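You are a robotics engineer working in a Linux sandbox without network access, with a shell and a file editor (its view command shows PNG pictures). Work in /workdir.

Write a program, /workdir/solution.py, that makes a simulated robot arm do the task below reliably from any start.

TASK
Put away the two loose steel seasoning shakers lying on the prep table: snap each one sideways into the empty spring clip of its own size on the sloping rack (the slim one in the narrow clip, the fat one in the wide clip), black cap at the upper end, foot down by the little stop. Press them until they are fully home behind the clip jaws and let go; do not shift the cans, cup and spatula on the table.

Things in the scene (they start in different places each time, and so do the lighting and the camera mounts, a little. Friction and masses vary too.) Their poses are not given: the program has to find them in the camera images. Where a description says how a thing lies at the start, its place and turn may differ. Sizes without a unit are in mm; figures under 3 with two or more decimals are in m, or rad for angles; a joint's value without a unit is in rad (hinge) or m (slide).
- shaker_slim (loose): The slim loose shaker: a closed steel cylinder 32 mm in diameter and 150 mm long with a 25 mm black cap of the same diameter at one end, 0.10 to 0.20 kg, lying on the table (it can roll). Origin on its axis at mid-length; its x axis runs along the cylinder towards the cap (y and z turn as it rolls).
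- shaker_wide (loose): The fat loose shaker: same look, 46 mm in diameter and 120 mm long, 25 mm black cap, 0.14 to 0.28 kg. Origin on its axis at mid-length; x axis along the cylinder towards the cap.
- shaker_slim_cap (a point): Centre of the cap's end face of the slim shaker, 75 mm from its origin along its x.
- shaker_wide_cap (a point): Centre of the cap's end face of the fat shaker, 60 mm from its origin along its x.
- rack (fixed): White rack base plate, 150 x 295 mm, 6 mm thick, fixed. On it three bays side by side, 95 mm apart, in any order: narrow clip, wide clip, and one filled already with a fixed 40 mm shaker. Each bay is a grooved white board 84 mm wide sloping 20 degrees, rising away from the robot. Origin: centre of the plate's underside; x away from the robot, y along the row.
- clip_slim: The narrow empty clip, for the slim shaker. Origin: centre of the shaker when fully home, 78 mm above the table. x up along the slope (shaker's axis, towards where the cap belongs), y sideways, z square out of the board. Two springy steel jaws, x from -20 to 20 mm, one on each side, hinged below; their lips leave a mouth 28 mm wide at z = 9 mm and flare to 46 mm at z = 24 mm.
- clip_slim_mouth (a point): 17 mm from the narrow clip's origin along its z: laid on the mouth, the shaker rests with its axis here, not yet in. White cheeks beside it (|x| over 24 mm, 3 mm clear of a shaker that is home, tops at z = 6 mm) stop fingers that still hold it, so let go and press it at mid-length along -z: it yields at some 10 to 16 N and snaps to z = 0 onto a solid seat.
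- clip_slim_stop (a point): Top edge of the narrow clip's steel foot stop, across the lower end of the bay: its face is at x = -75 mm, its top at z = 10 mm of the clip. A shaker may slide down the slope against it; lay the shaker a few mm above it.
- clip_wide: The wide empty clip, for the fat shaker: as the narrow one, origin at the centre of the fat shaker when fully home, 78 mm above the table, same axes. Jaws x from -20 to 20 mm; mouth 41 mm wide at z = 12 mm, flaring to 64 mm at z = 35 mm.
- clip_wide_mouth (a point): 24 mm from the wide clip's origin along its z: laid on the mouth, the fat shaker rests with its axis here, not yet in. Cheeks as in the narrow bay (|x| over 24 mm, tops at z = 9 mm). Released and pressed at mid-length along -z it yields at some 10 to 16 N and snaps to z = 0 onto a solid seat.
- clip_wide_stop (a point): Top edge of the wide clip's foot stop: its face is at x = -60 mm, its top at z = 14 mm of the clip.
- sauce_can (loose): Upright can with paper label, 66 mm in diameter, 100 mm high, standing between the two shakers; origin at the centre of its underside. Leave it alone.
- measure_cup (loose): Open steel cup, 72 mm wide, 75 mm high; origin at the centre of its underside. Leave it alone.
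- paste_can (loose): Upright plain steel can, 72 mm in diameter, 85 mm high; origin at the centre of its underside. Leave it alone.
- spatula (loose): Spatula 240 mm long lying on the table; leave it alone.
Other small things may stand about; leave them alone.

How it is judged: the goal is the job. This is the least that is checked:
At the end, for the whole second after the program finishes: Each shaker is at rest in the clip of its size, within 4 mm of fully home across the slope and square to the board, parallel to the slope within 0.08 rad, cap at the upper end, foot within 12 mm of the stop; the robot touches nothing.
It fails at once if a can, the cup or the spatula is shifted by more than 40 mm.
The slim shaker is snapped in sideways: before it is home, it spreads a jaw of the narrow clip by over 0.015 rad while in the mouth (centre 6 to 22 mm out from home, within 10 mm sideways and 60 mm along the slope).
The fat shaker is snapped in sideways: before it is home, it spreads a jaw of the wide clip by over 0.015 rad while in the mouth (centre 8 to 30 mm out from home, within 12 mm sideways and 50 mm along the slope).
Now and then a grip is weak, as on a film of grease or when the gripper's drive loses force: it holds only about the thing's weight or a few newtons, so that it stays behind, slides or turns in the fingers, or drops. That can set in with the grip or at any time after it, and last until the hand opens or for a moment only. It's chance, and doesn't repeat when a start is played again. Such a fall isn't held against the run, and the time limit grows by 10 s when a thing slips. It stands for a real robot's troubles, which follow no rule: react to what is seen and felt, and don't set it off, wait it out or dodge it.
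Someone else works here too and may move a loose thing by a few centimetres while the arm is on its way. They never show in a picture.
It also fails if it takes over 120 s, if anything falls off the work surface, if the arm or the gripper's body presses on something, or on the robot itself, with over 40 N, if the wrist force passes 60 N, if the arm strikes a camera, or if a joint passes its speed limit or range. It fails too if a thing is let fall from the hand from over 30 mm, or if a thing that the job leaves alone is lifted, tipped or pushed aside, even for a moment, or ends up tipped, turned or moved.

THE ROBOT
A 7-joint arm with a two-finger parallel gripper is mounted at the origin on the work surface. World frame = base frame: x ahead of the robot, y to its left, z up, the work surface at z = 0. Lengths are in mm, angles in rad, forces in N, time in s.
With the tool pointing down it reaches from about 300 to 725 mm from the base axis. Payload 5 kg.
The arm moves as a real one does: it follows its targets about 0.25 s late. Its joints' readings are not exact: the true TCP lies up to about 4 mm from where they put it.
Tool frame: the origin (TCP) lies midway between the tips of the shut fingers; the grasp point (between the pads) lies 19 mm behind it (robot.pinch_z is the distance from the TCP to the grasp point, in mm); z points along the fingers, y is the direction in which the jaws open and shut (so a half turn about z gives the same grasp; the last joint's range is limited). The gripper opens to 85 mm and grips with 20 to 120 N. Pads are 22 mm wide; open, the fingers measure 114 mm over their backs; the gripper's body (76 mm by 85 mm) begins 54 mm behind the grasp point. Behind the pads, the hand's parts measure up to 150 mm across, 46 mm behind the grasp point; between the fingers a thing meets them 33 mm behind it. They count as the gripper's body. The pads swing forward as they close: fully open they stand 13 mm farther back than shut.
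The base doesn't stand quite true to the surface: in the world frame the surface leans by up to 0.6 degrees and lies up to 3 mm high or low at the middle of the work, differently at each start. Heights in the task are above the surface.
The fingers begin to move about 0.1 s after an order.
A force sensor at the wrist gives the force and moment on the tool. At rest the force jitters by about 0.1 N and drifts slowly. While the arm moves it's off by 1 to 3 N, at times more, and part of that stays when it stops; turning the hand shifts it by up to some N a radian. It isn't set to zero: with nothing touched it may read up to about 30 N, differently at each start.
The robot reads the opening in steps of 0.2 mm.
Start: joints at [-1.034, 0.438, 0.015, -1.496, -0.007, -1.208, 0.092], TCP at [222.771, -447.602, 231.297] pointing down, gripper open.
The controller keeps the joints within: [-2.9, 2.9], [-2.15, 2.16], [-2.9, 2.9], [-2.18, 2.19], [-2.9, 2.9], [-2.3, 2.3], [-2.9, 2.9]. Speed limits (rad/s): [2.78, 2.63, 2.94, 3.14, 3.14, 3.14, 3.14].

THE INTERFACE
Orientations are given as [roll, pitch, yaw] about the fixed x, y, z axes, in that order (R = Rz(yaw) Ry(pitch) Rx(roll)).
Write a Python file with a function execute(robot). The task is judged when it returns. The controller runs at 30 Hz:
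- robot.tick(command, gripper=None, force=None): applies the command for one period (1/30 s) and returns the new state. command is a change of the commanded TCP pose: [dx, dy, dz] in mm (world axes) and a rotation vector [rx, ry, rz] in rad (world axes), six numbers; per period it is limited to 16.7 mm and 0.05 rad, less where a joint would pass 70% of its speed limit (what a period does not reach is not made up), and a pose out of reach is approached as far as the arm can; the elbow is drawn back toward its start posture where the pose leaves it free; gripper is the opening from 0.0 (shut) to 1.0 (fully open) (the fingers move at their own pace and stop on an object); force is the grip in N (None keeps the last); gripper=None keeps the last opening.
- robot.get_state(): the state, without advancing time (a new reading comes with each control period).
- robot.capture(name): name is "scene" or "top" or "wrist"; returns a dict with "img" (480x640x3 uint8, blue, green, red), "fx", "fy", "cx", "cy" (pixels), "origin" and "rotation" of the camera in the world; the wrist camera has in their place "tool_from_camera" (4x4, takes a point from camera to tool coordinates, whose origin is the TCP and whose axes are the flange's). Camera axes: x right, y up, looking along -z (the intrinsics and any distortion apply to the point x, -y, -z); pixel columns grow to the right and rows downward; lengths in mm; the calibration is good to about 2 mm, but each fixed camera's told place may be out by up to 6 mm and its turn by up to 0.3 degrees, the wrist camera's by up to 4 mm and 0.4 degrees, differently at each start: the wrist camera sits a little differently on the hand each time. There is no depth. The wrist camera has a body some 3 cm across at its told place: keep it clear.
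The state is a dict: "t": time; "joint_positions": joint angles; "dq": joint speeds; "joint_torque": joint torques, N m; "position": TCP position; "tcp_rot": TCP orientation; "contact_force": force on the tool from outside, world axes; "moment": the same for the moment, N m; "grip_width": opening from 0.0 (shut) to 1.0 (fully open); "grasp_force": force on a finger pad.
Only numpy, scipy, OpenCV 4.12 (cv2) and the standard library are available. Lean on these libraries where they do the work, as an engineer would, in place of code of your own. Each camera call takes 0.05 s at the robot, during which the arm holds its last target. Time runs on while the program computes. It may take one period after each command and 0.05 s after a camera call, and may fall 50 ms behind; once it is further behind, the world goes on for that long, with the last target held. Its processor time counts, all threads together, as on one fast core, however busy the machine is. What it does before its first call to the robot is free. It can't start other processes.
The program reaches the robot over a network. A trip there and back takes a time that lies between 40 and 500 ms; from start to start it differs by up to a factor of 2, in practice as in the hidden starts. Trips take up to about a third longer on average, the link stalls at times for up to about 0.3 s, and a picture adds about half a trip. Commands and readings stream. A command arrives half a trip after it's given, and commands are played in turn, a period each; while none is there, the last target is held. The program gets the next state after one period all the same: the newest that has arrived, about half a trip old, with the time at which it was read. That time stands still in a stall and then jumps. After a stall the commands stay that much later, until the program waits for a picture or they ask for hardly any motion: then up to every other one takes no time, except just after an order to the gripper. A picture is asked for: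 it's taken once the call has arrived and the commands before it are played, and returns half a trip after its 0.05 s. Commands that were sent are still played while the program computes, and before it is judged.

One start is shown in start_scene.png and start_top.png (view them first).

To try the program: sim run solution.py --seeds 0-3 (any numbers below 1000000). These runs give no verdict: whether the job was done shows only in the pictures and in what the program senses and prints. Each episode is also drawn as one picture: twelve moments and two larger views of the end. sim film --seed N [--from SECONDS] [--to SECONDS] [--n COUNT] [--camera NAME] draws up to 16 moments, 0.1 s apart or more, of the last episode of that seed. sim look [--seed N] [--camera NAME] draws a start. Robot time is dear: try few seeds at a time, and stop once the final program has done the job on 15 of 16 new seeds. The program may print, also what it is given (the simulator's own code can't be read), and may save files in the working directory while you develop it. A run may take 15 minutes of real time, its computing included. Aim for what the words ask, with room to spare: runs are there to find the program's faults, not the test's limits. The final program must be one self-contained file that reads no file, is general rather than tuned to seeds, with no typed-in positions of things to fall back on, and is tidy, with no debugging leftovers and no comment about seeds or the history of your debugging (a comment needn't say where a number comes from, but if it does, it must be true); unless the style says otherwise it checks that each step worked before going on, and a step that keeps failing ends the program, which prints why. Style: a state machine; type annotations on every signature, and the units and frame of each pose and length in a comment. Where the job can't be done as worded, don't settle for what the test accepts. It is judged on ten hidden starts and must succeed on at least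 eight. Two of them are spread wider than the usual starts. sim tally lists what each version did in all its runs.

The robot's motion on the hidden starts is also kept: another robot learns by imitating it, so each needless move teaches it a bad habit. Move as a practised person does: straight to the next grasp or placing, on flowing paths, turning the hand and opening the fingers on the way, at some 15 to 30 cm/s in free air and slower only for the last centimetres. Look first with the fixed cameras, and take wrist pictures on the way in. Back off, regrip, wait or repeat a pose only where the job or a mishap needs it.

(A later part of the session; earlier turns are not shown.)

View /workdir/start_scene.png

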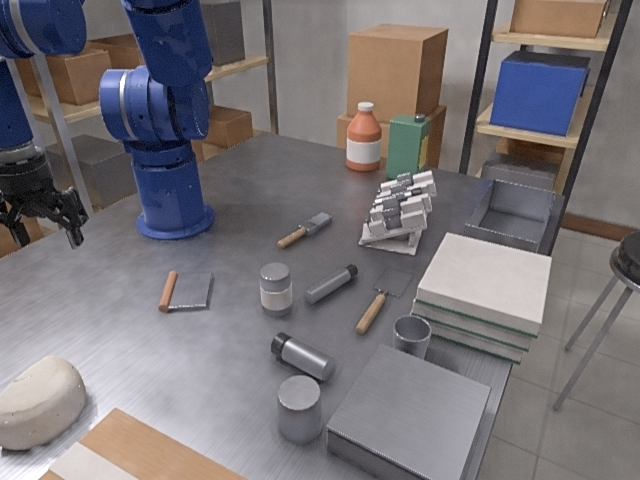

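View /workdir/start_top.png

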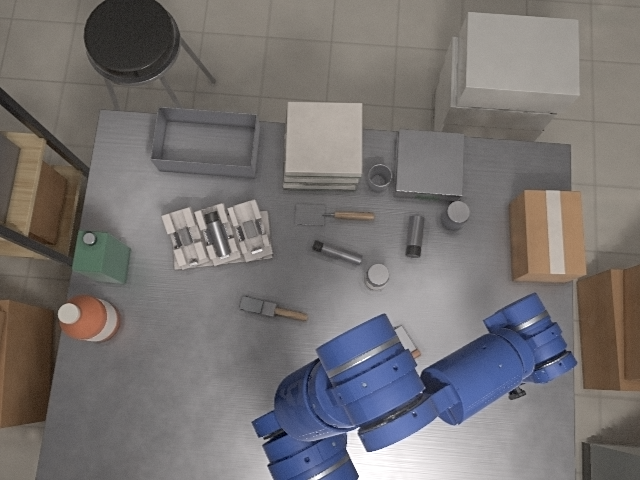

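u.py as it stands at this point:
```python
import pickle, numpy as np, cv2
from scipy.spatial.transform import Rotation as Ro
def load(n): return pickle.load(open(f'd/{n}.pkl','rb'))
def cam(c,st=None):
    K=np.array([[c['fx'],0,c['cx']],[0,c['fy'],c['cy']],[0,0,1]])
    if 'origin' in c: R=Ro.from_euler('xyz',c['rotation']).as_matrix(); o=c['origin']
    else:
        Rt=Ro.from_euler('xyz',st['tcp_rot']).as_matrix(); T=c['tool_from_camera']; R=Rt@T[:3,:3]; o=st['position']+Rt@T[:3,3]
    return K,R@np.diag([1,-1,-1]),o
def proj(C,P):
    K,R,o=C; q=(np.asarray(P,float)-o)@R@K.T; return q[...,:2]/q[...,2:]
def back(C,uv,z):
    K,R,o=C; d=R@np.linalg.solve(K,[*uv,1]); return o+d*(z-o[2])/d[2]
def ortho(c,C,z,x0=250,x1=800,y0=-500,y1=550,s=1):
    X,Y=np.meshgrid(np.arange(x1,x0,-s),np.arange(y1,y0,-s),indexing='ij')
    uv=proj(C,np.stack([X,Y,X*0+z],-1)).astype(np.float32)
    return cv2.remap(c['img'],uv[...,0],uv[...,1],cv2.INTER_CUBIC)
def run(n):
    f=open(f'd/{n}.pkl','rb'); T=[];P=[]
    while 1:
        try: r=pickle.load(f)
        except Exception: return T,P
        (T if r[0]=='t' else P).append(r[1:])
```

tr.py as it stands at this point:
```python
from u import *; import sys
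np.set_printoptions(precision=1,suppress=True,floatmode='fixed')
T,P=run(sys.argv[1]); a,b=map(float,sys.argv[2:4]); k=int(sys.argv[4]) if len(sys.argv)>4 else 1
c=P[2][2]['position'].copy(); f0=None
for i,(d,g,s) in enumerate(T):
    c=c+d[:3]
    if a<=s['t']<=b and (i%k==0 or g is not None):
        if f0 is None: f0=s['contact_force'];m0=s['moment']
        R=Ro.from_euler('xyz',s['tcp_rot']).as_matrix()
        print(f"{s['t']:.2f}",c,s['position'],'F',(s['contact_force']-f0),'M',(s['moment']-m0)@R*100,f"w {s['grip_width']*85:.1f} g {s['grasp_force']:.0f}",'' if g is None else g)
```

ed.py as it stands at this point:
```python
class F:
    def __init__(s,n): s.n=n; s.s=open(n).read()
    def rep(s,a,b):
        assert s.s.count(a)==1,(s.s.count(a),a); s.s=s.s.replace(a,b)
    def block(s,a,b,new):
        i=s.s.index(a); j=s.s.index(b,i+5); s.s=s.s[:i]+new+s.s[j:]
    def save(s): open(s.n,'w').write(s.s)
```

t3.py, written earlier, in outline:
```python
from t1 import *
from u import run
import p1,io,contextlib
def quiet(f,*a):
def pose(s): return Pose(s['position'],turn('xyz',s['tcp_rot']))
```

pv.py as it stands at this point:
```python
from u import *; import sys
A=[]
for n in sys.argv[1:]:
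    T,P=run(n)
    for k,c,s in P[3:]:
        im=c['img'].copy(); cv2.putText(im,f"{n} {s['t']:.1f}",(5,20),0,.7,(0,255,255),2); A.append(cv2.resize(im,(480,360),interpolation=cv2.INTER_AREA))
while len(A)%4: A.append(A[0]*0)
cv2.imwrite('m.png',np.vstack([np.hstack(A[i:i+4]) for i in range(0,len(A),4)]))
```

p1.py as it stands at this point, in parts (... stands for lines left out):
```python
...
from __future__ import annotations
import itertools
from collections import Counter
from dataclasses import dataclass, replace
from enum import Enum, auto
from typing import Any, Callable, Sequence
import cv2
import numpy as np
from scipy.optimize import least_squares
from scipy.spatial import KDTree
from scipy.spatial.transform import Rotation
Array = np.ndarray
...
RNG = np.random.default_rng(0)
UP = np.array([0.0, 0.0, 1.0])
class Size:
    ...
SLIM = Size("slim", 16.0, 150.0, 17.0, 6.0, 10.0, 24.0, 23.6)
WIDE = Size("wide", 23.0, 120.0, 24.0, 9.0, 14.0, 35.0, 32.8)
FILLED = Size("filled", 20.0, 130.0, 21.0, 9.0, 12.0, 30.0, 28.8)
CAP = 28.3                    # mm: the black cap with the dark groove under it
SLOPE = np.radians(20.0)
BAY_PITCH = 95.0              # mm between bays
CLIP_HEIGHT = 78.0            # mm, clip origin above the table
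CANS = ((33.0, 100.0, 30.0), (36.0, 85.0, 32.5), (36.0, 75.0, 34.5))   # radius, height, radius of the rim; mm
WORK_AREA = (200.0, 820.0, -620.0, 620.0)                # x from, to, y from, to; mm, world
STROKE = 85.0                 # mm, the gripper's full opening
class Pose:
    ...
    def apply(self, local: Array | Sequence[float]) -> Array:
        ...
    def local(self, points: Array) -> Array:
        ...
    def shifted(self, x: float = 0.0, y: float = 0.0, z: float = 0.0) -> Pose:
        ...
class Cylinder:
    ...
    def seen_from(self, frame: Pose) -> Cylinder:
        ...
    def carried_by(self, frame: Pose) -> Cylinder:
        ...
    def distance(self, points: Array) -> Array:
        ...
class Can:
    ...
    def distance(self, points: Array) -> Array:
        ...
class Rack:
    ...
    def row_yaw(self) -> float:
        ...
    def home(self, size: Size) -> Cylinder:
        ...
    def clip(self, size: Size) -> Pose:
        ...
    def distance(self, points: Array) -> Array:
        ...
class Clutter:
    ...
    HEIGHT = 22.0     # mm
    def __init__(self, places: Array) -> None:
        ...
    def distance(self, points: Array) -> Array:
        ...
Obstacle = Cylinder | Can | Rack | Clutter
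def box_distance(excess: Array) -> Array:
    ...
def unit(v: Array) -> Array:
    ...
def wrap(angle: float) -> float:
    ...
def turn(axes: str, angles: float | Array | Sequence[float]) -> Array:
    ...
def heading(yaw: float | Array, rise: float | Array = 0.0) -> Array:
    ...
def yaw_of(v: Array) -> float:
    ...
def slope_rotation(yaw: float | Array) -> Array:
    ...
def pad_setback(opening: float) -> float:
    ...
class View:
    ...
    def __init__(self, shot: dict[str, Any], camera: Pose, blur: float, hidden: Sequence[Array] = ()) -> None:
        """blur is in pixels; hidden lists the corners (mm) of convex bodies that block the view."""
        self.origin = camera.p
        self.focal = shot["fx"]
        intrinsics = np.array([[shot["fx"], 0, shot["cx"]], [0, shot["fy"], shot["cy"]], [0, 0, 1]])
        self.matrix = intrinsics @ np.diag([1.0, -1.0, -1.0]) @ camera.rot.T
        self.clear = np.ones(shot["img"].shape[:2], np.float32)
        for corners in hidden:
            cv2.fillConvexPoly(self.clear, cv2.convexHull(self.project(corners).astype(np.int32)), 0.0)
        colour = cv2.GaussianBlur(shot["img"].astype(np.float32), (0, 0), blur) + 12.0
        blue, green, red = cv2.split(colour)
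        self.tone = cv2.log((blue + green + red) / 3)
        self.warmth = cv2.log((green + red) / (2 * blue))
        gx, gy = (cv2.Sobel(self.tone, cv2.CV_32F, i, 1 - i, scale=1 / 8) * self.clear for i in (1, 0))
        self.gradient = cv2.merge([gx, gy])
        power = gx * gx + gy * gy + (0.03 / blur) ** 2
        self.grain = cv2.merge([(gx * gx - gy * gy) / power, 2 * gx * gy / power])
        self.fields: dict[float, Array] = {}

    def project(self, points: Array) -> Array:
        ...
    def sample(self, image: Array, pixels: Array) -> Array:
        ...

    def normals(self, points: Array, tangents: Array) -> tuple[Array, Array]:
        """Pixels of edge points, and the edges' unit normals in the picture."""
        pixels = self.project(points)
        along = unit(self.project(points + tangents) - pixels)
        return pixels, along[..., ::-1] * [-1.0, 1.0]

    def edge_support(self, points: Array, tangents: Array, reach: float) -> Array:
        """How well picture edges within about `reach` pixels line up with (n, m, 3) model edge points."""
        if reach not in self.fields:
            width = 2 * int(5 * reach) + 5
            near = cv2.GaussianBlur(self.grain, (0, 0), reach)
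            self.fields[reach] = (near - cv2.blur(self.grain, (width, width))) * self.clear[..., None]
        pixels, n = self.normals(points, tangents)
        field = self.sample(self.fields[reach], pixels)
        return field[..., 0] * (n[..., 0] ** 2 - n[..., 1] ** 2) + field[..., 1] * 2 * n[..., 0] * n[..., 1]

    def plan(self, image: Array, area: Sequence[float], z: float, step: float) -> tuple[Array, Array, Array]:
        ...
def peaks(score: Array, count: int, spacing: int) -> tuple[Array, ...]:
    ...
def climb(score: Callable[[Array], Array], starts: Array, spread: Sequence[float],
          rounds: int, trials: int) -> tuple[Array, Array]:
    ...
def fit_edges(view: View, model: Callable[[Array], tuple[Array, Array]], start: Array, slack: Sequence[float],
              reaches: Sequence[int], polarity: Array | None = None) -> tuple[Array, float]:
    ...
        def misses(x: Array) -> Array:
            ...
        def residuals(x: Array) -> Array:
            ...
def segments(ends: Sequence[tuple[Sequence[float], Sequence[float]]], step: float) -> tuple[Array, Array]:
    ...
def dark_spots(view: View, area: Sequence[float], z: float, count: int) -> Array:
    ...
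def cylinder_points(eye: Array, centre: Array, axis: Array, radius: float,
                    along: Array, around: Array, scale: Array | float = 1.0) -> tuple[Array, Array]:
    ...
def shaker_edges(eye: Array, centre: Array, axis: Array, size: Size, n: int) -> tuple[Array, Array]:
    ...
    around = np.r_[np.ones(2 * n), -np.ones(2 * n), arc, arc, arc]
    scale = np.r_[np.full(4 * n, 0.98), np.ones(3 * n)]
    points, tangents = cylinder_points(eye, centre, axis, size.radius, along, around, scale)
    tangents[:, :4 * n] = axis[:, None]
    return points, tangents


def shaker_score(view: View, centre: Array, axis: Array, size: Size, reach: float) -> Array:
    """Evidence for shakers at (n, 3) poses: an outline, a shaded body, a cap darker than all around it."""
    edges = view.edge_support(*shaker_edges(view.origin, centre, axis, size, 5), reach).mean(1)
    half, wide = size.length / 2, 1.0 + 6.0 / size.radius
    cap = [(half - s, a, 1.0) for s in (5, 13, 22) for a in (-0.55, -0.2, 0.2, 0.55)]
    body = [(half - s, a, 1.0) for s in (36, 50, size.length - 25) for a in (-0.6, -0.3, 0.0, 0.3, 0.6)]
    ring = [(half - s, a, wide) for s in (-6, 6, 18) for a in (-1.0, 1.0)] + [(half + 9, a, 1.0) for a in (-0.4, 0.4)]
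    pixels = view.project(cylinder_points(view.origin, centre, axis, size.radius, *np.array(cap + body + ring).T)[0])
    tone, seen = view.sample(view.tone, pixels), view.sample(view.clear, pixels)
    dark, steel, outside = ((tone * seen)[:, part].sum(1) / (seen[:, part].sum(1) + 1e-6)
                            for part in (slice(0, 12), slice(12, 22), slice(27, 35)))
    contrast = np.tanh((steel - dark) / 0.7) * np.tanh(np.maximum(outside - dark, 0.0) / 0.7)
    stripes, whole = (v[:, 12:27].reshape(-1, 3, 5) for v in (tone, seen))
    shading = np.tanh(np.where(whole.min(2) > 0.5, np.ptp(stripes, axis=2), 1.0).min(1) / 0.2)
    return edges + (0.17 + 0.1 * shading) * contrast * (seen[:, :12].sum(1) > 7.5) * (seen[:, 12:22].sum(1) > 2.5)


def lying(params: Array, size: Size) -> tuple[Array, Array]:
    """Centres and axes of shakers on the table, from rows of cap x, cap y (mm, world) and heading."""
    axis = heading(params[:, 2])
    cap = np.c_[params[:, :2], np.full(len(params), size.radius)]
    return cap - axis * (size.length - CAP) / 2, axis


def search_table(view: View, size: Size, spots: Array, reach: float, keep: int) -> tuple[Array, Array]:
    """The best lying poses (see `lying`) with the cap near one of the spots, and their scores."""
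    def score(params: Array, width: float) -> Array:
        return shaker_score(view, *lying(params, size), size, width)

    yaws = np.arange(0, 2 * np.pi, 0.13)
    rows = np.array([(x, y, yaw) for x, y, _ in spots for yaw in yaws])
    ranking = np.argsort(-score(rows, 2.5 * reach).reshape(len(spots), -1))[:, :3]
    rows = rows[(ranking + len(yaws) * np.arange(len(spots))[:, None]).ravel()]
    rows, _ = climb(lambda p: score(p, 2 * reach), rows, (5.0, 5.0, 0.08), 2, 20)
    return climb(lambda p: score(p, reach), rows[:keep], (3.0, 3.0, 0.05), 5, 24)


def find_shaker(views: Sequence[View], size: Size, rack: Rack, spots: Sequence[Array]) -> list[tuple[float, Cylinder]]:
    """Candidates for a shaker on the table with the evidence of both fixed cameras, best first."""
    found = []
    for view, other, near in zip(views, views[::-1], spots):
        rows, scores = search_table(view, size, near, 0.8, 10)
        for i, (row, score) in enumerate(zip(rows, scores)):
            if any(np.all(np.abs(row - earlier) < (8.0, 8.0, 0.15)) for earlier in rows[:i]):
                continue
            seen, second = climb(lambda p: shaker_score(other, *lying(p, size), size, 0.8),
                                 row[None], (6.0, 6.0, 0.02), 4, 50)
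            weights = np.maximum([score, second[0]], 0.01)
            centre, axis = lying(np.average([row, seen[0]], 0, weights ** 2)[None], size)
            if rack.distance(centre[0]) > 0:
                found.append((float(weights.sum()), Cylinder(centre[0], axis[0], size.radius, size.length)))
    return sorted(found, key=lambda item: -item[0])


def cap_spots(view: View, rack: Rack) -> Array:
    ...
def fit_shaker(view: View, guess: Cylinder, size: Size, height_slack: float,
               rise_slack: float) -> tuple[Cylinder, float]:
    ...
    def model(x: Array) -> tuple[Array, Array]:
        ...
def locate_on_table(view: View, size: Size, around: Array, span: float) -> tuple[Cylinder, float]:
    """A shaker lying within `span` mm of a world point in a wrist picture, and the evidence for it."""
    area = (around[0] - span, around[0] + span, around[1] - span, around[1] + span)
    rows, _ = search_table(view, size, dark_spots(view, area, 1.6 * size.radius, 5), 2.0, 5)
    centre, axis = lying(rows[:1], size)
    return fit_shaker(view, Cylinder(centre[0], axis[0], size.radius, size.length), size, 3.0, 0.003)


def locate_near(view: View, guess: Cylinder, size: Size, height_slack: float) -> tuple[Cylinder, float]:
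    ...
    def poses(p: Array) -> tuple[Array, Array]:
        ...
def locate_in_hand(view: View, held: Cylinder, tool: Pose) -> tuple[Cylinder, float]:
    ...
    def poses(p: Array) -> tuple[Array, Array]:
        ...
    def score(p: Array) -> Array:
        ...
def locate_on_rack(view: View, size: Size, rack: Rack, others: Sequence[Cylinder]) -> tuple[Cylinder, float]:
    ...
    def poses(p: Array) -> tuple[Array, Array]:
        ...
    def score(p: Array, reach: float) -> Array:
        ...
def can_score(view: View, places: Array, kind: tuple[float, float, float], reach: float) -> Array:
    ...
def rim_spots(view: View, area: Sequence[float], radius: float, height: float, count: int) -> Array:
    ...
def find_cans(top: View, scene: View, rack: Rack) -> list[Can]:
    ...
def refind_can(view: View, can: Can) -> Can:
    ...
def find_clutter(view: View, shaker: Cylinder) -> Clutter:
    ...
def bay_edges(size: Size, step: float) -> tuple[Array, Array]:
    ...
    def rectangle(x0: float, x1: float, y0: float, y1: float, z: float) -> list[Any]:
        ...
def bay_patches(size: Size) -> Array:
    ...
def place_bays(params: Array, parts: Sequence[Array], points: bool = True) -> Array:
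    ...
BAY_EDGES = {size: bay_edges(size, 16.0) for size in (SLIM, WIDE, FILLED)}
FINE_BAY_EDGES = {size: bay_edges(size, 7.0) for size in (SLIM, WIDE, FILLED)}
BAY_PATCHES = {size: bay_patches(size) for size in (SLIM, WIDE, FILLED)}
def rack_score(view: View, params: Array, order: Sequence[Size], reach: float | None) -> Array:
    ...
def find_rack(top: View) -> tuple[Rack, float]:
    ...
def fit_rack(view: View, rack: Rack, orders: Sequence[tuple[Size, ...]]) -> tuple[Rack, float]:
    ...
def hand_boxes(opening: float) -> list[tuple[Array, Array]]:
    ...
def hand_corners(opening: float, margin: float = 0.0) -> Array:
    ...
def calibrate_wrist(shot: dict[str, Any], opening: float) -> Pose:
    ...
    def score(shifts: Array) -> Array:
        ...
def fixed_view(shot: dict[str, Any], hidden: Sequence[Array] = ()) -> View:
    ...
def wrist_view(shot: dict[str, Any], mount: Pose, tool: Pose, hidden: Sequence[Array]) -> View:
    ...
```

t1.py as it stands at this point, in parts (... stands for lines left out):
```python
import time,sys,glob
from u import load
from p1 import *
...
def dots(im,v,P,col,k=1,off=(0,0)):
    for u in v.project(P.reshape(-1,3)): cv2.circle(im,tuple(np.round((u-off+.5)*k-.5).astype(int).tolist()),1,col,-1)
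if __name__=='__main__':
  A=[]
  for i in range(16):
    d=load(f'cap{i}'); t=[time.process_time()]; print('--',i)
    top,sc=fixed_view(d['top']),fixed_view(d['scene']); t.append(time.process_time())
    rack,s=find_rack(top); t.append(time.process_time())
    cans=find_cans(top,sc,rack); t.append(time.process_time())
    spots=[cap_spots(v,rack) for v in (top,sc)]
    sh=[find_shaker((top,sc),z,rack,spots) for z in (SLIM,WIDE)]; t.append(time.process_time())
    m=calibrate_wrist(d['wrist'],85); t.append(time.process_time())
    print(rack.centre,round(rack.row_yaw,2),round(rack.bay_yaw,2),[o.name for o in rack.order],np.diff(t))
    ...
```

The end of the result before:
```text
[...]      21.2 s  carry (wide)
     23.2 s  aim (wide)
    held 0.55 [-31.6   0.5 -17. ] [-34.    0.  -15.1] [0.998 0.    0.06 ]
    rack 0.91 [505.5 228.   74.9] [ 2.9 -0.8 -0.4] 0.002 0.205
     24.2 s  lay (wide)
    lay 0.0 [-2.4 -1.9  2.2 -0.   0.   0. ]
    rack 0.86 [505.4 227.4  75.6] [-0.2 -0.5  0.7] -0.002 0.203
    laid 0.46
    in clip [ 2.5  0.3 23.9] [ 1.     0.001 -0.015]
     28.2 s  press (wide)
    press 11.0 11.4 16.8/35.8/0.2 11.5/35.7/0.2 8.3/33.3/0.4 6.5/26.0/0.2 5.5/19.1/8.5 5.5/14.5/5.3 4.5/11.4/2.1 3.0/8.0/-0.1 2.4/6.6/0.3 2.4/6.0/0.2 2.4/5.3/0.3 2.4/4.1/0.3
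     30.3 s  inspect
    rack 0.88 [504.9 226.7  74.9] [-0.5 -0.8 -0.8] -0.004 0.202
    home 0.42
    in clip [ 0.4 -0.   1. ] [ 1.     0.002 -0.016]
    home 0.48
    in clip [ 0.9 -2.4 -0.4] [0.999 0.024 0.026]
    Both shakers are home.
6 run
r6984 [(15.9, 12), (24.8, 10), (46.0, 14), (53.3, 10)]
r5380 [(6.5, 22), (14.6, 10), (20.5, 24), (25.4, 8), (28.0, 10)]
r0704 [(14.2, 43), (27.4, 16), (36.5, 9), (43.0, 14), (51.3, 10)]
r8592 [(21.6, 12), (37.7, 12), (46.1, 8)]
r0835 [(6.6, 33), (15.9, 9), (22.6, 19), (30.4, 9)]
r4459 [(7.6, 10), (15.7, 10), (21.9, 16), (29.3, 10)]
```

```bash
cd /workdir; cat > pv2.py <<'E'
from u import *; import sys
A=[]
for a in sys.argv[1:]:
    n,t=a.split('@'); T,P=run(n); k,c,s=min(P,key=lambda p:abs(p[2]['t']-float(t)))
    im=c['img'].copy(); cv2.putText(im,f"{n} {s['t']:.1f}",(5,20),0,.7,(0,255,255),2); A.append(im)
while len(A)%3: A.append(A[0]*0)
cv2.imwrite('m.png',np.vstack([np.hstack(A[i:i+3]) for i in range(0,len(A),3)]))
E
python3 pv2.py r6984@4.3 r6984@7 r6984@13.5 r6984@34.4 r6984@48.7 r8592@25.4 r8592@41.5 r0704@12.2 r0704@40.4 r5380@23.5 r0835@26 r0835@29.3; python3 - <<'E'
from u import *
np.set_printoptions(precision=1,suppress=True)
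for n in ('r5380','r0704','r0835'):
    T,P=run(n); ts=np.array([s['t'] for _,_,s in T])
    for k,c,s in P[3:]:
        i=np.searchsorted(ts,s['t'])-1; b=T[i][2]; print(n,round(s['t'],1),round(s['t']-b['t'],2),s['position']-b['position'],(Ro.from_euler('xyz',s['tcp_rot'])*Ro.from_euler('xyz',b['tcp_rot']).inv()).as_rotvec()*1000,np.abs(s['dq']).max().round(3))
E
python3 tr.py r0704 13.3 14.6 2
```

View /workdir/m.png

```text
r5380 4.3 0.58 [ 4.3  1.5 -2.4] [ 2.6  0.7 -5.5] 0.019
r5380 10.3 0.4 [ 1.5 -0.5 -3.8] [0.7 2.1 2.6] 0.096
r5380 13.7 0.41 [-3.7 -1.8 -0.4] [ 2.2 -3.5 -0.5] 0.04
r5380 18.2 0.43 [-0.4  0.1 -5. ] [  6.   12.1 -10.9] 0.056
r5380 23.5 0.42 [0.  4.7 0.9] [ 1.8 -2.8 11.4] 0.052
r5380 27.0 0.43 [-3.3 -1.8 -1. ] [ 4.6 -1.3 -5.1] 0.017
r5380 30.8 0.43 [-1.2 -3.8 -0.3] [-1.5  4.1  2.2] 0.008
r0704 5.5 0.64 [-1.  0. -3.] [ 0.2  3.6 16. ] 0.05
r0704 12.2 0.68 [ 3.3  0.9 -2.3] [-2.9 -4.1 -7.7] 0.005
r0704 24.7 0.68 [-4.1 -1.4  2.5] [ 0.4 -1.2 -3.4] 0.003
r0704 31.3 0.64 [ 3.1  0.  -0.8] [-3.  -4.6 -5.9] 0.006
r0704 35.4 0.68 [ 3.3  3.  -0.6] [-1.   6.   0.7] 0.005
r0704 40.4 0.73 [-0.  -4.5 -1.4] [-2.8  6.7  1.3] 0.017
r0704 46.3 0.65 [0.3 3.9 0.4] [ 2.3 -3.8  1.3] 0.002
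r0704 50.2 0.66 [-2.9 -3.  -1.5] [ 3.3 -2.3 -3.9] 0.003
r0704 54.8 0.76 [-0.6 -5.7  0.6] [-2.4  3.8  1.1] 0.004
r0835 4.3 0.37 [-0.   0.  -5.6] [ 2.7  6.5 -7. ] 0.07
r0835 10.9 0.36 [ 1.4 -0.5 -3.7] [0.3 2.9 2.6] 0.125
r0835 14.9 0.6 [-4.7 -3.  -0.2] [ 2.9 -1.9 -0.9] 0.039
r0835 20.4 0.42 [ 0.  -2.5 -1.2] [  2.6  -1.  -14.5] 0.091
r0835 26.0 0.39 [2.9 1.2 1. ] [ 3.4 -7.   8.5] 0.076
r0835 29.3 0.43 [-3.8 -2.  -0.7] [ 1.5 -3.6  0.2] 0.035
r0835 32.5 0.36 [-1.6  2.2  2.4] [-3.4  1.3 -5.8] 0.022
13.33 [573.2 303.5  99.4] [565.0 300.4 138.0] F [0.0 0.0 0.0] M [0.0 0.0 0.0] w 44.2 g 52 
13.40 [573.3 303.6  99.0] [565.5 300.4 130.3] F [-0.2 -0.2  0.1] M [ 0.9  0.7 -2.4] w 44.2 g 52 
13.47 [573.3 303.6  98.9] [566.8 300.4 123.8] F [ 0.1 -0.5  0.3] M [-0.5  3.1 -2.5] w 44.2 g 52 
13.55 [573.3 303.6  98.9] [568.5 300.6 117.1] F [ 0.0 -0.6  0.6] M [-0.7  3.3 -1.2] w 44.2 g 52 
13.61 [573.3 303.6  98.9] [569.4 300.7 113.2] F [ 0.1 -0.1  0.6] M [ 1.5  5.6 -1.8] w 44.2 g 52 
13.68 [573.3 303.6  98.9] [570.8 301.4 109.4] F [-0.8 -0.3 19.3] M [10.3 59.8 -4.2] w 44.2 g 64 
13.71 [573.3 303.6  98.9] [571.2 301.6 108.5] F [-0.5  0.1 23.4] M [11.1 73.9 -2.2] w 44.2 g 65 
13.76 [570.0 301.2 111.3] [571.8 301.8 106.7] F [-2.0 -0.1 27.6] M [28.7 61.5 -4.1] w 44.2 g 68 
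13.88 [567.8 299.7 119.2] [572.9 302.1 103.5] F [-3.5  0.4 37.7] M [39.6 95.6 -9.2] w 44.2 g 75 
13.95 [567.8 299.7 119.8] [573.2 302.2 102.4] F [-3.3 -0.5 41.0] M [ 22.7 112.1 -19.0] w 44.2 g 77 
14.02 [567.8 299.7 122.2] [573.5 302.3 101.8] F [-3.0 -2.6 42.1] M [-19.2 109.9 -38.0] w 44.2 g 79 
14.08 [567.8 299.7 127.4] [573.6 302.3 101.4] F [-5.3 -2.8 39.4] M [ 16.0  27.4 -11.0] w 44.2 g 77 
14.15 [567.8 299.7 135.6] [573.5 302.2 101.0] F [-7.3 -1.9 43.0] M [44.2 58.4 -1.6] w 44.2 g 80 
14.22 [567.8 299.7 146.3] [573.6 302.3 100.9] F [-4.8 -1.6 39.6] M [ 9.6 89.3  3.4] w 44.2 g 80 
14.26 [567.8 299.7 158.1] [573.6 302.3 100.9] F [-5.9 -2.6 38.4] M [  4.2  44.6 -10.2] w 44.2 g 79 
14.32 [567.8 299.7 170.1] [573.5 302.3 102.2] F [0.3 1.2 9.3] M [ 27.5  18.4 -21.0] w 44.2 g 70 
14.43 [567.8 299.7 182.0] [572.3 302.0 107.2] F [2.6 2.3 1.7] M [28.5 63.5 -8.8] w 44.2 g 62 
14.49 [567.8 299.6 194.0] [570.6 301.2 111.2] F [0.3 4.2 0.7] M [76.7 49.7 -3.3] w 44.2 g 56 
14.56 [567.4 298.5 205.2] [569.0 300.2 115.8] F [ 0.1 -0.6  0.5] M [-0.0  2.9 -1.6] w 44.2 g 52
```

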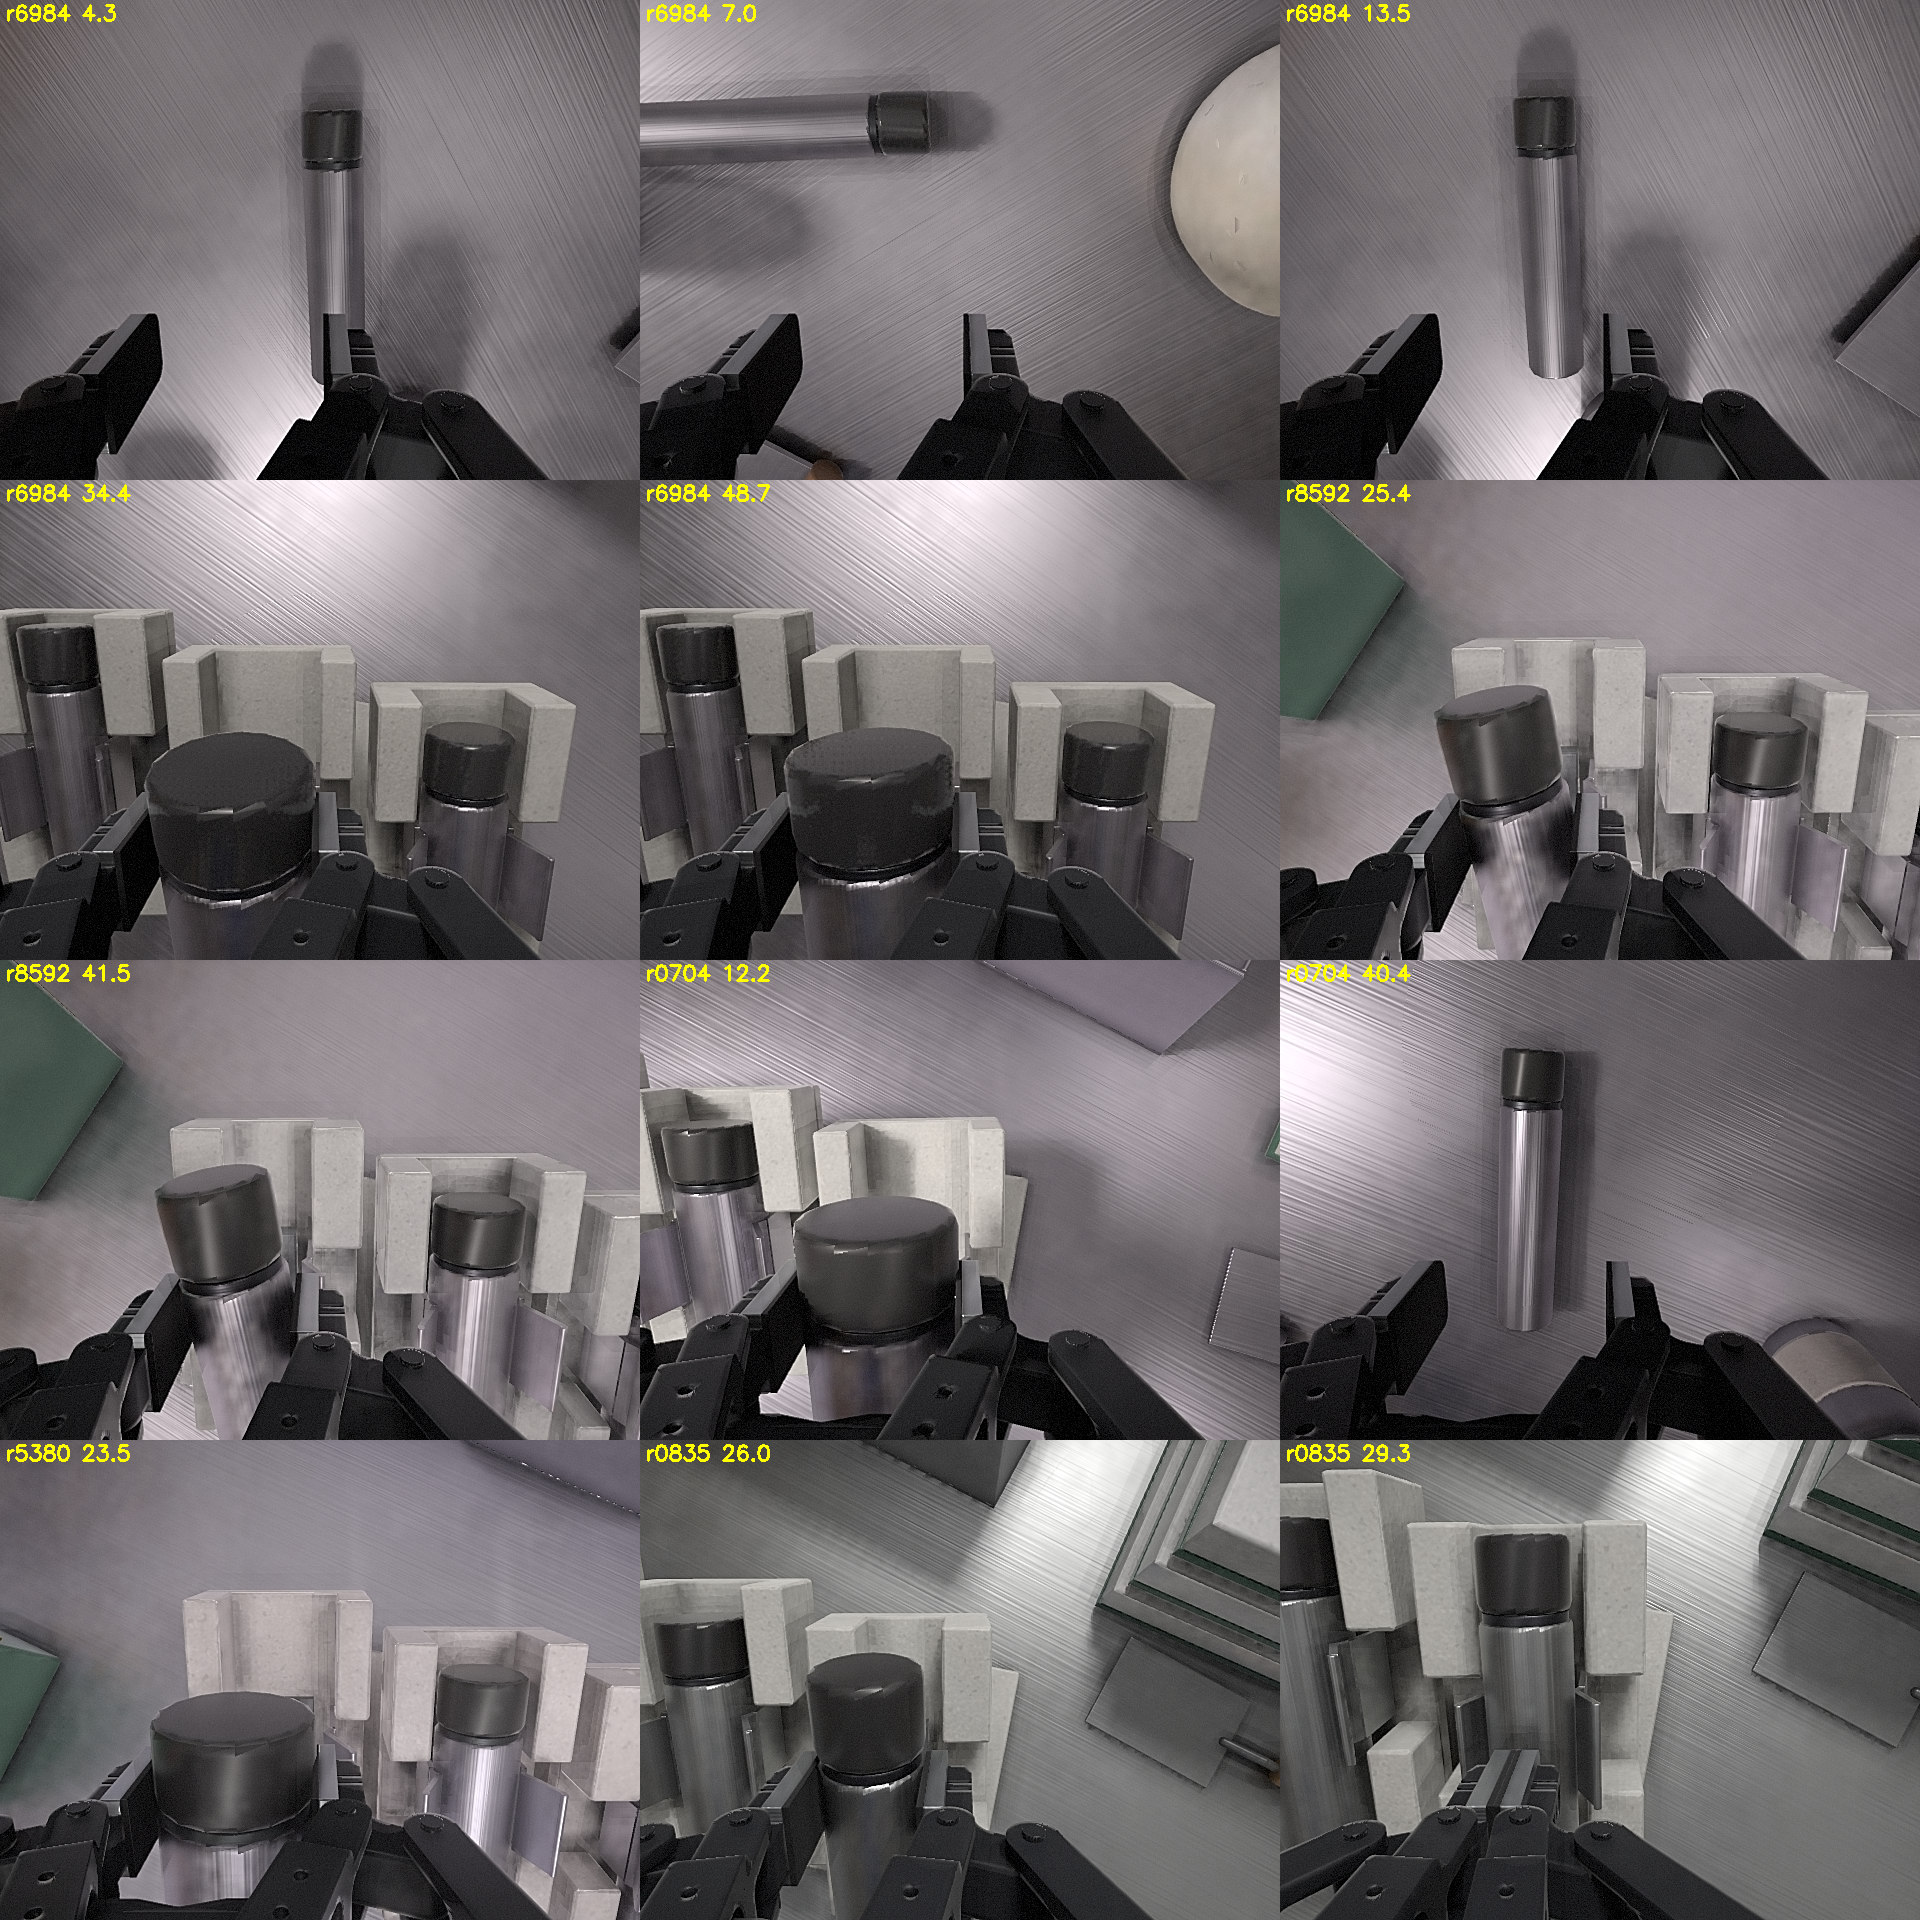

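```bash
cd /workdir; python3 tr.py r6984 31.3 32.6 2; python3 - <<'E'
from ed import F
a=F('p1.py')
a.block("def shaker_score","def lying",'''def shaker_score(view: View, centre: Array, axis: Array, size: Size, reach: float) -> Array:
    """Evidence for shakers at (n, 3) poses: an outline, a body streaked lengthwise, a cap darker than all around."""
    edges = view.edge_support(*shaker_edges(view.origin, centre, axis, size, 5), reach).mean(1)
    half, wide = size.length / 2, 1.0 + 6.0 / size.radius
    cap = [(half - s, a, 1.0) for s in (5, 13, 22) for a in (-0.55, -0.2, 0.2, 0.55)]
    body = [(half - s, a, 1.0) for s in (36, 50, size.length - 35) for a in (-0.6, -0.3, 0.0, 0.3, 0.6)]
    ring = [(half - s, a, wide) for s in (-6, 6, 18) for a in (-1.0, 1.0)] + [(half + 9, a, 1.0) for a in (-0.4, 0.4)]
    points, _ = cylinder_points(view.origin, centre, axis, size.radius, *np.array(cap + body + ring).T)
    pixels = view.project(points)
    tone, seen = view.sample(view.tone, pixels), view.sample(view.clear, pixels)
    dark, steel, outside = ((tone * seen)[:, part].sum(1) / (seen[:, part].sum(1) + 1e-6)
                            for part in (slice(0, 12), slice(12, 22), slice(27, 35)))
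    contrast = np.tanh((steel - dark) / 0.7) * np.tanh(np.maximum(outside - dark, 0.0) / 0.7)
    in_view = (seen[:, :12].sum(1) > 7.5) & (seen[:, 12:22].sum(1) > 2.5)
    streaks = view.alignment(view.streaks, points[:, 12:27], axis[:, None]).sum(1) / np.maximum(seen[:, 12:27].sum(1), 8)
    return edges + (0.1 + 0.35 * np.maximum(streaks, 0.0)) * contrast * in_view


''')
a.block("        pixels, n = self.normals(points, tangents)","    def plan",'''        return self.alignment(self.fields[reach], points, tangents)

''')
a.rep("    def edge_support",'''    def alignment(self, field: Array, points: Array, tangents: Array) -> Array:
        """How far a map of edge directions (as doubled angles) runs along tangents at (n, m, 3) points."""
        pixels, n = self.normals(points, tangents)
        value = self.sample(field, pixels)
        return value[..., 0] * (n[..., 0] ** 2 - n[..., 1] ** 2) + value[..., 1] * 2 * n[..., 0] * n[..., 1]

    def edge_support''')
a.rep("        self.fields: dict","        self.streaks = cv2.GaussianBlur(self.grain, (0, 0), 2.0 * blur - 0.5)\n        self.fields: dict")
a.block("    yaws = np.arange(0, 2 * np.pi, 0.13)","    return climb(lambda p: score(p, reach)",'''    sectors = 6
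    rows = np.array([(x, y, yaw) for x, y, _ in spots for yaw in np.linspace(0, 2 * np.pi, 8 * sectors, False)])
    best = score(rows, 2.5 * reach).reshape(-1, 8).argmax(1)
    rows = rows[best + 8 * np.arange(len(best))]
    rows, _ = climb(lambda p: score(p, 2.5 * reach), rows, (7.0, 7.0, 0.12), 1, trials)
    rows, _ = climb(lambda p: score(p, 2 * reach), rows[:3 * keep], (5.0, 5.0, 0.08), 2, trials)
''')
a.rep("reach: float, keep: int)","reach: float, keep: int, trials: int)")
a.rep("near, 0.8, 10)","near, 0.8, 10, 16)")
a.rep("1.6 * size.radius, 5), 2.0, 5)","1.6 * size.radius, 4), 2.0, 4, 40)")
a.save()
E
cat > t6.py <<'E'
from t3 import *
import glob,os
def wv(c,m,s): t=pose(s); return wrist_view(c,m,t,t.apply(hand_corners(s['grip_width']*85,1.5)[:-1]))
if __name__=='__main__':
  for name in 'r6984 r5380 r0704 r8592 r0835 r4459 r3141 r1452 r6543'.split():
    T,P=run(name); m=quiet(calibrate_wrist,P[2][1],85)
    for k,c,s in P[3:]:
        w=s['grip_width']*85
        if k!='wrist' or abs(s['position'][2]-125)>4 or w<45: continue
        z=SLIM if w<58 else WIDE; v=wv(c,m,s); t=time.process_time()
        R=[locate_on_table(v,z,s['position'],170) for _ in range(4)]; t=(time.process_time()-t)/4
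        b=max(R,key=lambda r:r[1])[0]; cap=b.centre+b.axis*(z.length-CAP)/2
        rows=np.array([(cap[0],cap[1],yaw_of(b.axis)+d) for d in np.arange(.8,5.6,.4)])
        _,ws=climb(lambda p:shaker_score(v,*lying(p,z),z,2.),rows,(4,4,.05),5,30)
        o=locate_on_table(v,SLIM if z is WIDE else WIDE,s['position'],170)[1]
        print(name,round(s['t'],1),z.name,[round(e,2) for _,e in R],np.ptp([r.centre for r,_ in R],axis=0),round(np.ptp([wrap(yaw_of(r.axis)-yaw_of(b.axis)) for r,_ in R]),3),'wrong',round(ws[0],2),'othersize',round(o,2),round(t,2))
E
OMP_NUM_THREADS=1 python3 t6.py | sed 's/np.float64//g'; sed -i 's/round(rack.row_yaw,2),round/round/' t1.py; OMP_NUM_THREADS=1 python3 t1.py | sed 's/np.float64//g' | grep -E "^\[\(|slim" | cut -c1-100
```

```text
31.32 [565.9 -92.9   7.6] [565.4 -93.2   5.8] F [0.0 0.0 0.0] M [0.0 0.0 0.0] w 64.0 g 0 
31.38 [565.9 -92.9  12.2] [565.0 -93.1   5.4] F [ 0.2  0.2 -0.1] M [ 0.7  0.2 -0.4] w 64.0 g 0 
31.42 [565.9 -92.8  19.6] [564.8 -93.1   5.1] F [-0.0  0.1  0.1] M [ 1.9 -0.7  0.7] w 64.0 g 0 
31.51 [565.9 -92.8  29.5] [564.1 -93.0   4.6] F [0.1 0.2 0.0] M [ 1.2 -0.8  0.0] w 64.0 g 0 
31.57 [565.9 -92.8  41.4] [563.6 -92.9   4.3] F [ 0.1  0.0 -0.0] M [ 0.1 -0.9 -0.2] w 62.6 g 0 0.0
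31.64 [565.8 -92.5  54.2] [563.4 -92.9   4.2] F [-0.3  0.2  0.5] M [-10.5   2.8  -0.8] w 52.2 g 1 
31.70 [565.4 -91.1  66.7] [564.3 -92.9   4.8] F [-0.0 -0.0  1.8] M [4.8 0.3 1.0] w 45.1 g 21 
31.77 [564.2 -87.4  77.8] [565.7 -92.8   5.4] F [-0.3 -0.1 -1.7] M [2.5 4.5 0.1] w 45.1 g 21 
31.83 [562.1 -80.5  87.1] [565.7 -92.7   6.1] F [ 0.7  0.1 -3.0] M [-3.9  2.2 -0.1] w 45.1 g 21 
31.92 [558.9 -70.0  94.4] [563.3 -92.4  10.6] F [ 0.4  0.1 -3.3] M [-0.8 -1.3 -0.6] w 44.3 g 48 
31.98 [554.6 -56.2  99.7] [563.3 -92.6  18.8] F [-0.4 -0.1 -1.8] M [ 1.1 -1.8  0.6] w 45.1 g 21 
32.04 [549.6 -40.1 103.7] [564.2 -92.7  28.7] F [-0.6 -0.6 -2.1] M [ 1.0  1.7 -0.8] w 44.2 g 52 
32.11 [544.3 -22.8 107.0] [565.7 -92.7  41.6] F [ 0.4 -0.7 -1.4] M [0.3 1.9 0.2] w 44.2 g 52 
32.17 [538.9  -5.3 110.1] [566.6 -91.8  54.1] F [-0.2 -0.3 -1.4] M [0.4 1.0 0.1] w 44.2 g 52 
32.24 [533.5  12.3 113.3] [566.3 -89.3  65.5] F [ 0.2 -0.7 -2.0] M [ 1.4 -0.8 -0.2] w 44.2 g 52 
32.30 [528.1  29.9 116.4] [565.2 -85.3  74.3] F [ 0.6 -0.3 -1.2] M [ 1.9 -2.1 -0.6] w 44.2 g 52 
32.37 [522.7  47.5 119.6] [563.1 -78.3  82.9] F [-0.2 -1.2 -1.4] M [ 1.7 -2.1 -0.2] w 44.2 g 52 
32.45 [517.2  65.0 122.7] [560.5 -65.6  92.4] F [-0.5 -0.9 -1.9] M [ 6.5 -2.5 -0.1] w 44.2 g 52 
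32.50 [511.8  82.6 125.9] [559.8 -56.2  97.7] F [ 0.5 -1.2 -1.7] M [ 0.2 -4.2 -0.0] w 44.2 g 52 
32.57 [506.4 100.2 129.0] [557.2 -41.8 103.4] F [ 0.9 -0.8 -1.8] M [-1.4 -4.0  0.0] w 44.2 g 52 
r6984 4.3 slim [0.41, 0.41, 0.41, 0.41] [0.01 0.04 0.17] 0.001 wrong 0.22 othersize 0.2 0.06
r6984 7.0 slim [0.41, 0.41, 0.41, 0.41] [0.01 0.01 0.04] 0.0 wrong 0.22 othersize 0.2 0.06
r6984 10.8 slim [0.43, 0.43, 0.43, 0.43] [0.01 0.   0.03] 0.0 wrong 0.21 othersize 0.15 0.07
r6984 13.5 slim [0.36, 0.36, 0.36, 0.36] [0.29 0.11 1.06] 0.003 wrong 0.21 othersize 0.19 0.06
r6984 29.4 wide [0.39, 0.39, 0.39, 0.39] [0.01 0.04 0.11] 0.0 wrong 0.18 othersize 0.27 0.06
r6984 43.7 wide [0.34, 0.34, 0.34, 0.34] [0.01 0.02 0.07] 0.0 wrong 0.16 othersize 0.28 0.06
r5380 4.3 slim [0.31, 0.31, 0.32, 0.31] [0.02 0.01 0.02] 0.0 wrong 0.23 othersize 0.22 0.06
r5380 18.2 wide [0.34, 0.34, 0.34, 0.34] [0.01 0.03 0.08] 0.0 wrong 0.19 othersize 0.22 0.06
r0704 5.5 wide [0.39, 0.39, 0.39, 0.39] [0.01 0.01 0.1 ] 0.0 wrong 0.21 othersize 0.26 0.06
r0704 24.7 wide [0.39, 0.39, 0.39, 0.39] [0.03 0.01 0.12] 0.001 wrong 0.22 othersize 0.28 0.06
r0704 40.4 slim [0.4, 0.4, 0.4, 0.26] [2.05 5.48 1.01] 0.0 wrong 0.23 othersize 0.27 0.06
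r8592 4.7 wide [0.32, 0.32, 0.32, 0.32] [0.01 0.02 0.04] 0.0 wrong 0.25 othersize 0.22 0.06
r8592 19.3 slim [0.37, 0.37, 0.37, 0.38] [0.01 0.03 0.16] 0.001 wrong 0.24 othersize 0.14 0.07
r8592 35.5 slim [0.36, 0.36, 0.36, 0.36] [0.02 0.02 0.08] 0.001 wrong 0.22 othersize 0.19 0.07
r0835 4.3 wide [0.47, 0.47, 0.47, 0.47] [0.01 0.01 0.12] 0.0 wrong 0.18 othersize 0.3 0.06
r0835 20.4 slim [0.42, 0.25, 0.42, 0.42] [6.34 4.6  3.12] 0.021 wrong 0.2 othersize 0.21 0.06
r4459 5.2 slim [0.41, 0.3, 0.41, 0.41] [5.89 3.14 0.45] 0.085 wrong 0.22 othersize 0.28 0.06
r4459 19.5 wide [0.5, 0.5, 0.5, 0.5] [0.03 0.01 0.01] 0.001 wrong 0.2 othersize 0.29 0.06
r3141 5.1 wide [0.37, 0.36, 0.37, 0.36] [0.02 0.04 0.12] 0.001 wrong 0.17 othersize 0.22 0.06
r3141 22.3 slim [0.38, 0.38, 0.38, 0.38] [0.02 0.01 0.07] 0.001 wrong 0.21 othersize 0.24 0.06
r1452 4.2 slim [0.31, 0.31, 0.31, 0.31] [0.02 0.01 0.05] 0.0 wrong 0.21 othersize 0.14 0.07
r1452 20.5 slim [0.27, 0.27, 0.27, 0.27] [0.01 0.01 0.12] 0.0 wrong 0.2 othersize 0.13 0.07
r1452 36.7 slim [0.26, 0.27, 0.26, 0.28] [2.92 0.41 0.08] 0.044 wrong 0.21 othersize 0.13 0.07
r1452 52.9 slim [0.3, 0.3, 0.3, 0.3] [0.01 0.01 0.08] 0.0 wrong 0.2 othersize 0.16 0.06
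r6543 3.7 wide [0.4, 0.4, 0.4, 0.4] [0.05 0.01 0.23] 0.0 wrong 0.2 othersize 0.28 0.06
r6543 20.1 wide [0.41, 0.41, 0.41, 0.41] [0.01 0.01 0.03] 0.001 wrong 0.21 othersize 0.26 0.06
r6543 37.6 wide [0.4, 0.4, 0.4, 0.4] [0.01 0.01 0.02] 0.0 wrong 0.2 othersize 0.27 0.06
r6543 54.3 wide [0.41, 0.41, 0.41, 0.41] [0.04 0.02 0.04] 0.0 wrong 0.15 othersize 0.26 0.06
[535.97 329.29  78.  ] 0.4 ['slim', 'wide', 'filled'] [0.02 0.06 0.05 0.31 0.02]
[(0.72, [392.0, -385.0]), (0.7, [466.0, 65.0]), (0.59, [346.0, -497.0]), (0.42, [291.0, -266.0]), (0
[(0.94, [389.0, -398.0]), (0.52, [453.0, 48.0]), (0.47, [371.0, -488.0]), (0.4, [497.0, 621.0]), (0.
[542.35 323.1   78.  ] 0.44 ['wide', 'slim', 'filled'] [0.01 0.06 0.05 0.32 0.02]
[(0.9, [553.0, -93.0]), (0.56, [662.0, -45.0]), (0.43, [544.0, -383.0]), (0.4, [586.0, -29.0]), (0.3
[(0.73, [547.0, -377.0]), (0.61, [569.0, -97.0]), (0.38, [853.0, 499.0]), (0.35, [652.0, -68.0]), (0
[584.47 261.26  78.  ] 0.79 ['filled', 'slim', 'wide'] [0.01 0.06 0.05 0.29 0.02]
[(0.87, [557.0, -360.0]), (0.82, [451.0, -104.0]), (0.5, [525.0, -6.0]), (0.45, [442.0, -8.0]), (0.4
[(0.89, [456.0, -94.0]), (0.53, [567.0, -392.0]), (0.49, [551.0, -365.0]), (0.31, [548.0, -55.0]), (
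[443.03 264.45  78.  ] 0.64 ['filled', 'wide', 'slim'] [0.01 0.06 0.05 0.31 0.02]
[(0.92, [463.0, -388.0]), (0.5, [601.0, -138.0]), (0.47, [878.0, 537.0]), (0.46, [770.0, 419.0]), (0
[(0.7, [582.0, -127.0]), (0.53, [453.0, -399.0]), (0.52, [540.0, -46.0]), (0.36, [804.0, 460.0]), (0
[534.21 321.31  78.  ] 0.42 ['slim', 'filled', 'wide'] [0.01 0.07 0.05 0.29 0.02]
[(0.96, [499.0, -356.0]), (0.56, [413.0, -443.0]), (0.55, [435.0, -38.0]), (0.35, [499.0, -143.0]), 
[(0.73, [439.0, -48.0]), (0.63, [492.0, -368.0]), (0.57, [493.0, -121.0]), (0.43, [287.0, -197.0]), 
[469.43 321.87  78.  ] 0.55 ['wide', 'filled', 'slim'] [0.01 0.07 0.05 0.32 0.02]
[(0.77, [605.0, 63.0]), (0.58, [403.0, -306.0]), (0.49, [529.0, 99.0]), (0.43, [424.0, -191.0]), (0.
[(0.87, [416.0, -299.0]), (0.58, [597.0, 43.0]), (0.55, [427.0, -208.0]), (0.38, [326.0, -245.0]), (
[524.27 385.25  78.  ] 0.5 ['wide', 'filled', 'slim'] [0.01 0.07 0.05 0.29 0.02]
[(0.98, [487.0, 3.0]), (0.84, [360.0, -302.0]), (0.66, [605.0, 35.0]), (0.57, [410.0, -189.0]), (0.4
[(0.96, [371.0, -292.0]), (0.8, [506.0, -7.0]), (0.64, [407.0, -207.0]), (0.39, [596.0, 20.0]), (0.3
[550.79 280.82  78.  ] 0.49 ['slim', 'filled', 'wide'] [0.01 0.06 0.05 0.32 0.02]
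[(0.71, [541.0, 5.0]), (0.58, [498.0, -283.0]), (0.48, [372.0, -285.0]), (0.37, [515.0, 534.0]), (0.
[(0.88, [483.0, -277.0]), (0.55, [392.0, -289.0]), (0.46, [525.0, -6.0]), (0.28, [410.0, -579.0]), (
[506.52 228.11  78.  ] 0.72 ['slim', 'wide', 'filled'] [0.01 0.06 0.05 0.3  0.02]
[(0.82, [521.0, -272.0]), (0.7, [531.0, -63.0]), (0.51, [589.0, 46.0]), (0.4, [524.0, 39.0]), (0.32,
[(0.99, [533.0, -51.0]), (0.61, [583.0, 26.0]), (0.5, [530.0, -276.0]), (0.32, [231.0, -74.0]), (0.3
[575.85 330.84  78.  ] 0.71 ['wide', 'filled', 'slim'] [0.01 0.06 0.05 0.28 0.02]
[(1.02, [532.0, -286.0]), (0.83, [587.0, 3.0]), (0.47, [663.0, -11.0]), (0.43, [640.0, -108.0]), (0.
[(1.11, [580.0, -8.0]), (0.65, [530.0, -311.0]), (0.56, [628.0, -87.0]), (0.33, [743.0, -227.0]), (0
[481.47 309.16  78.  ] 0.41 ['wide', 'slim', 'filled'] [0.01 0.06 0.05 0.31 0.02]
[(0.89, [429.0, -449.0]), (0.72, [480.0, -97.0]), (0.59, [366.0, -143.0]), (0.58, [308.0, -424.0]), 
[(0.91, [466.0, -101.0]), (0.58, [383.0, -140.0]), (0.38, [407.0, -433.0]), (0.28, [317.0, -420.0]),
[475.64 190.12  78.  ] 0.45 ['wide', 'slim', 'filled'] [0.01 0.07 0.05 0.31 0.02]
[(0.7, [545.0, -395.0]), (0.66, [450.0, -86.0]), (0.56, [643.0, -321.0]), (0.47, [576.0, -318.0]), (
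[(0.79, [559.0, -390.0]), (0.45, [637.0, -340.0]), (0.3, [811.0, 487.0]), (0.29, [634.0, -444.0]), (
[536.54 336.62  78.  ] 0.47 ['slim', 'filled', 'wide'] [0.01 0.06 0.05 0.32 0.02]
[(0.81, [572.0, 42.0]), (0.66, [487.0, -258.0]), (0.57, [524.0, 154.0]), (0.47, [513.0, 545.0]), (0.
[(0.94, [499.0, -265.0]), (0.54, [564.0, -330.0]), (0.39, [358.0, -511.0]), (0.38, [538.0, 144.0]), 
[511.45 290.84  78.  ] 0.5 ['slim', 'wide', 'filled'] [0.01 0.07 0.05 0.31 0.02]
[(0.85, [416.0, -335.0]), (0.6, [450.0, -156.0]), (0.52, [392.0, -215.0]), (0.38, [361.0, -204.0]), 
[(0.79, [454.0, -165.0]), (0.48, [413.0, -319.0]), (0.37, [343.0, -203.0]), (0.34, [473.0, 512.0]), 
[525.44 394.67  78.  ] 0.41 ['slim', 'wide', 'filled'] [0.01 0.07 0.05 0.32 0.02]
[(0.88, [471.0, -418.0]), (0.65, [447.0, 90.0]), (0.45, [517.0, -305.0]), (0.44, [568.0, 112.0]), (0
[(0.86, [463.0, 92.0]), (0.44, [466.0, -393.0]), (0.41, [458.0, -422.0]), (0.4, [498.0, 605.0]), (0.
[559.83 240.29  78.  ] 0.74 ['filled', 'slim', 'wide'] [0.01 0.07 0.06 0.32 0.02]
[(0.75, [525.0, -424.0]), (0.62, [492.0, -13.0]), (0.42, [630.0, 284.0]), (0.37, [689.0, 132.0]), (0
[(0.88, [511.0, -431.0]), (0.55, [496.0, -26.0]), (0.37, [666.0, 241.0]), (0.35, [636.0, -268.0]), (
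```

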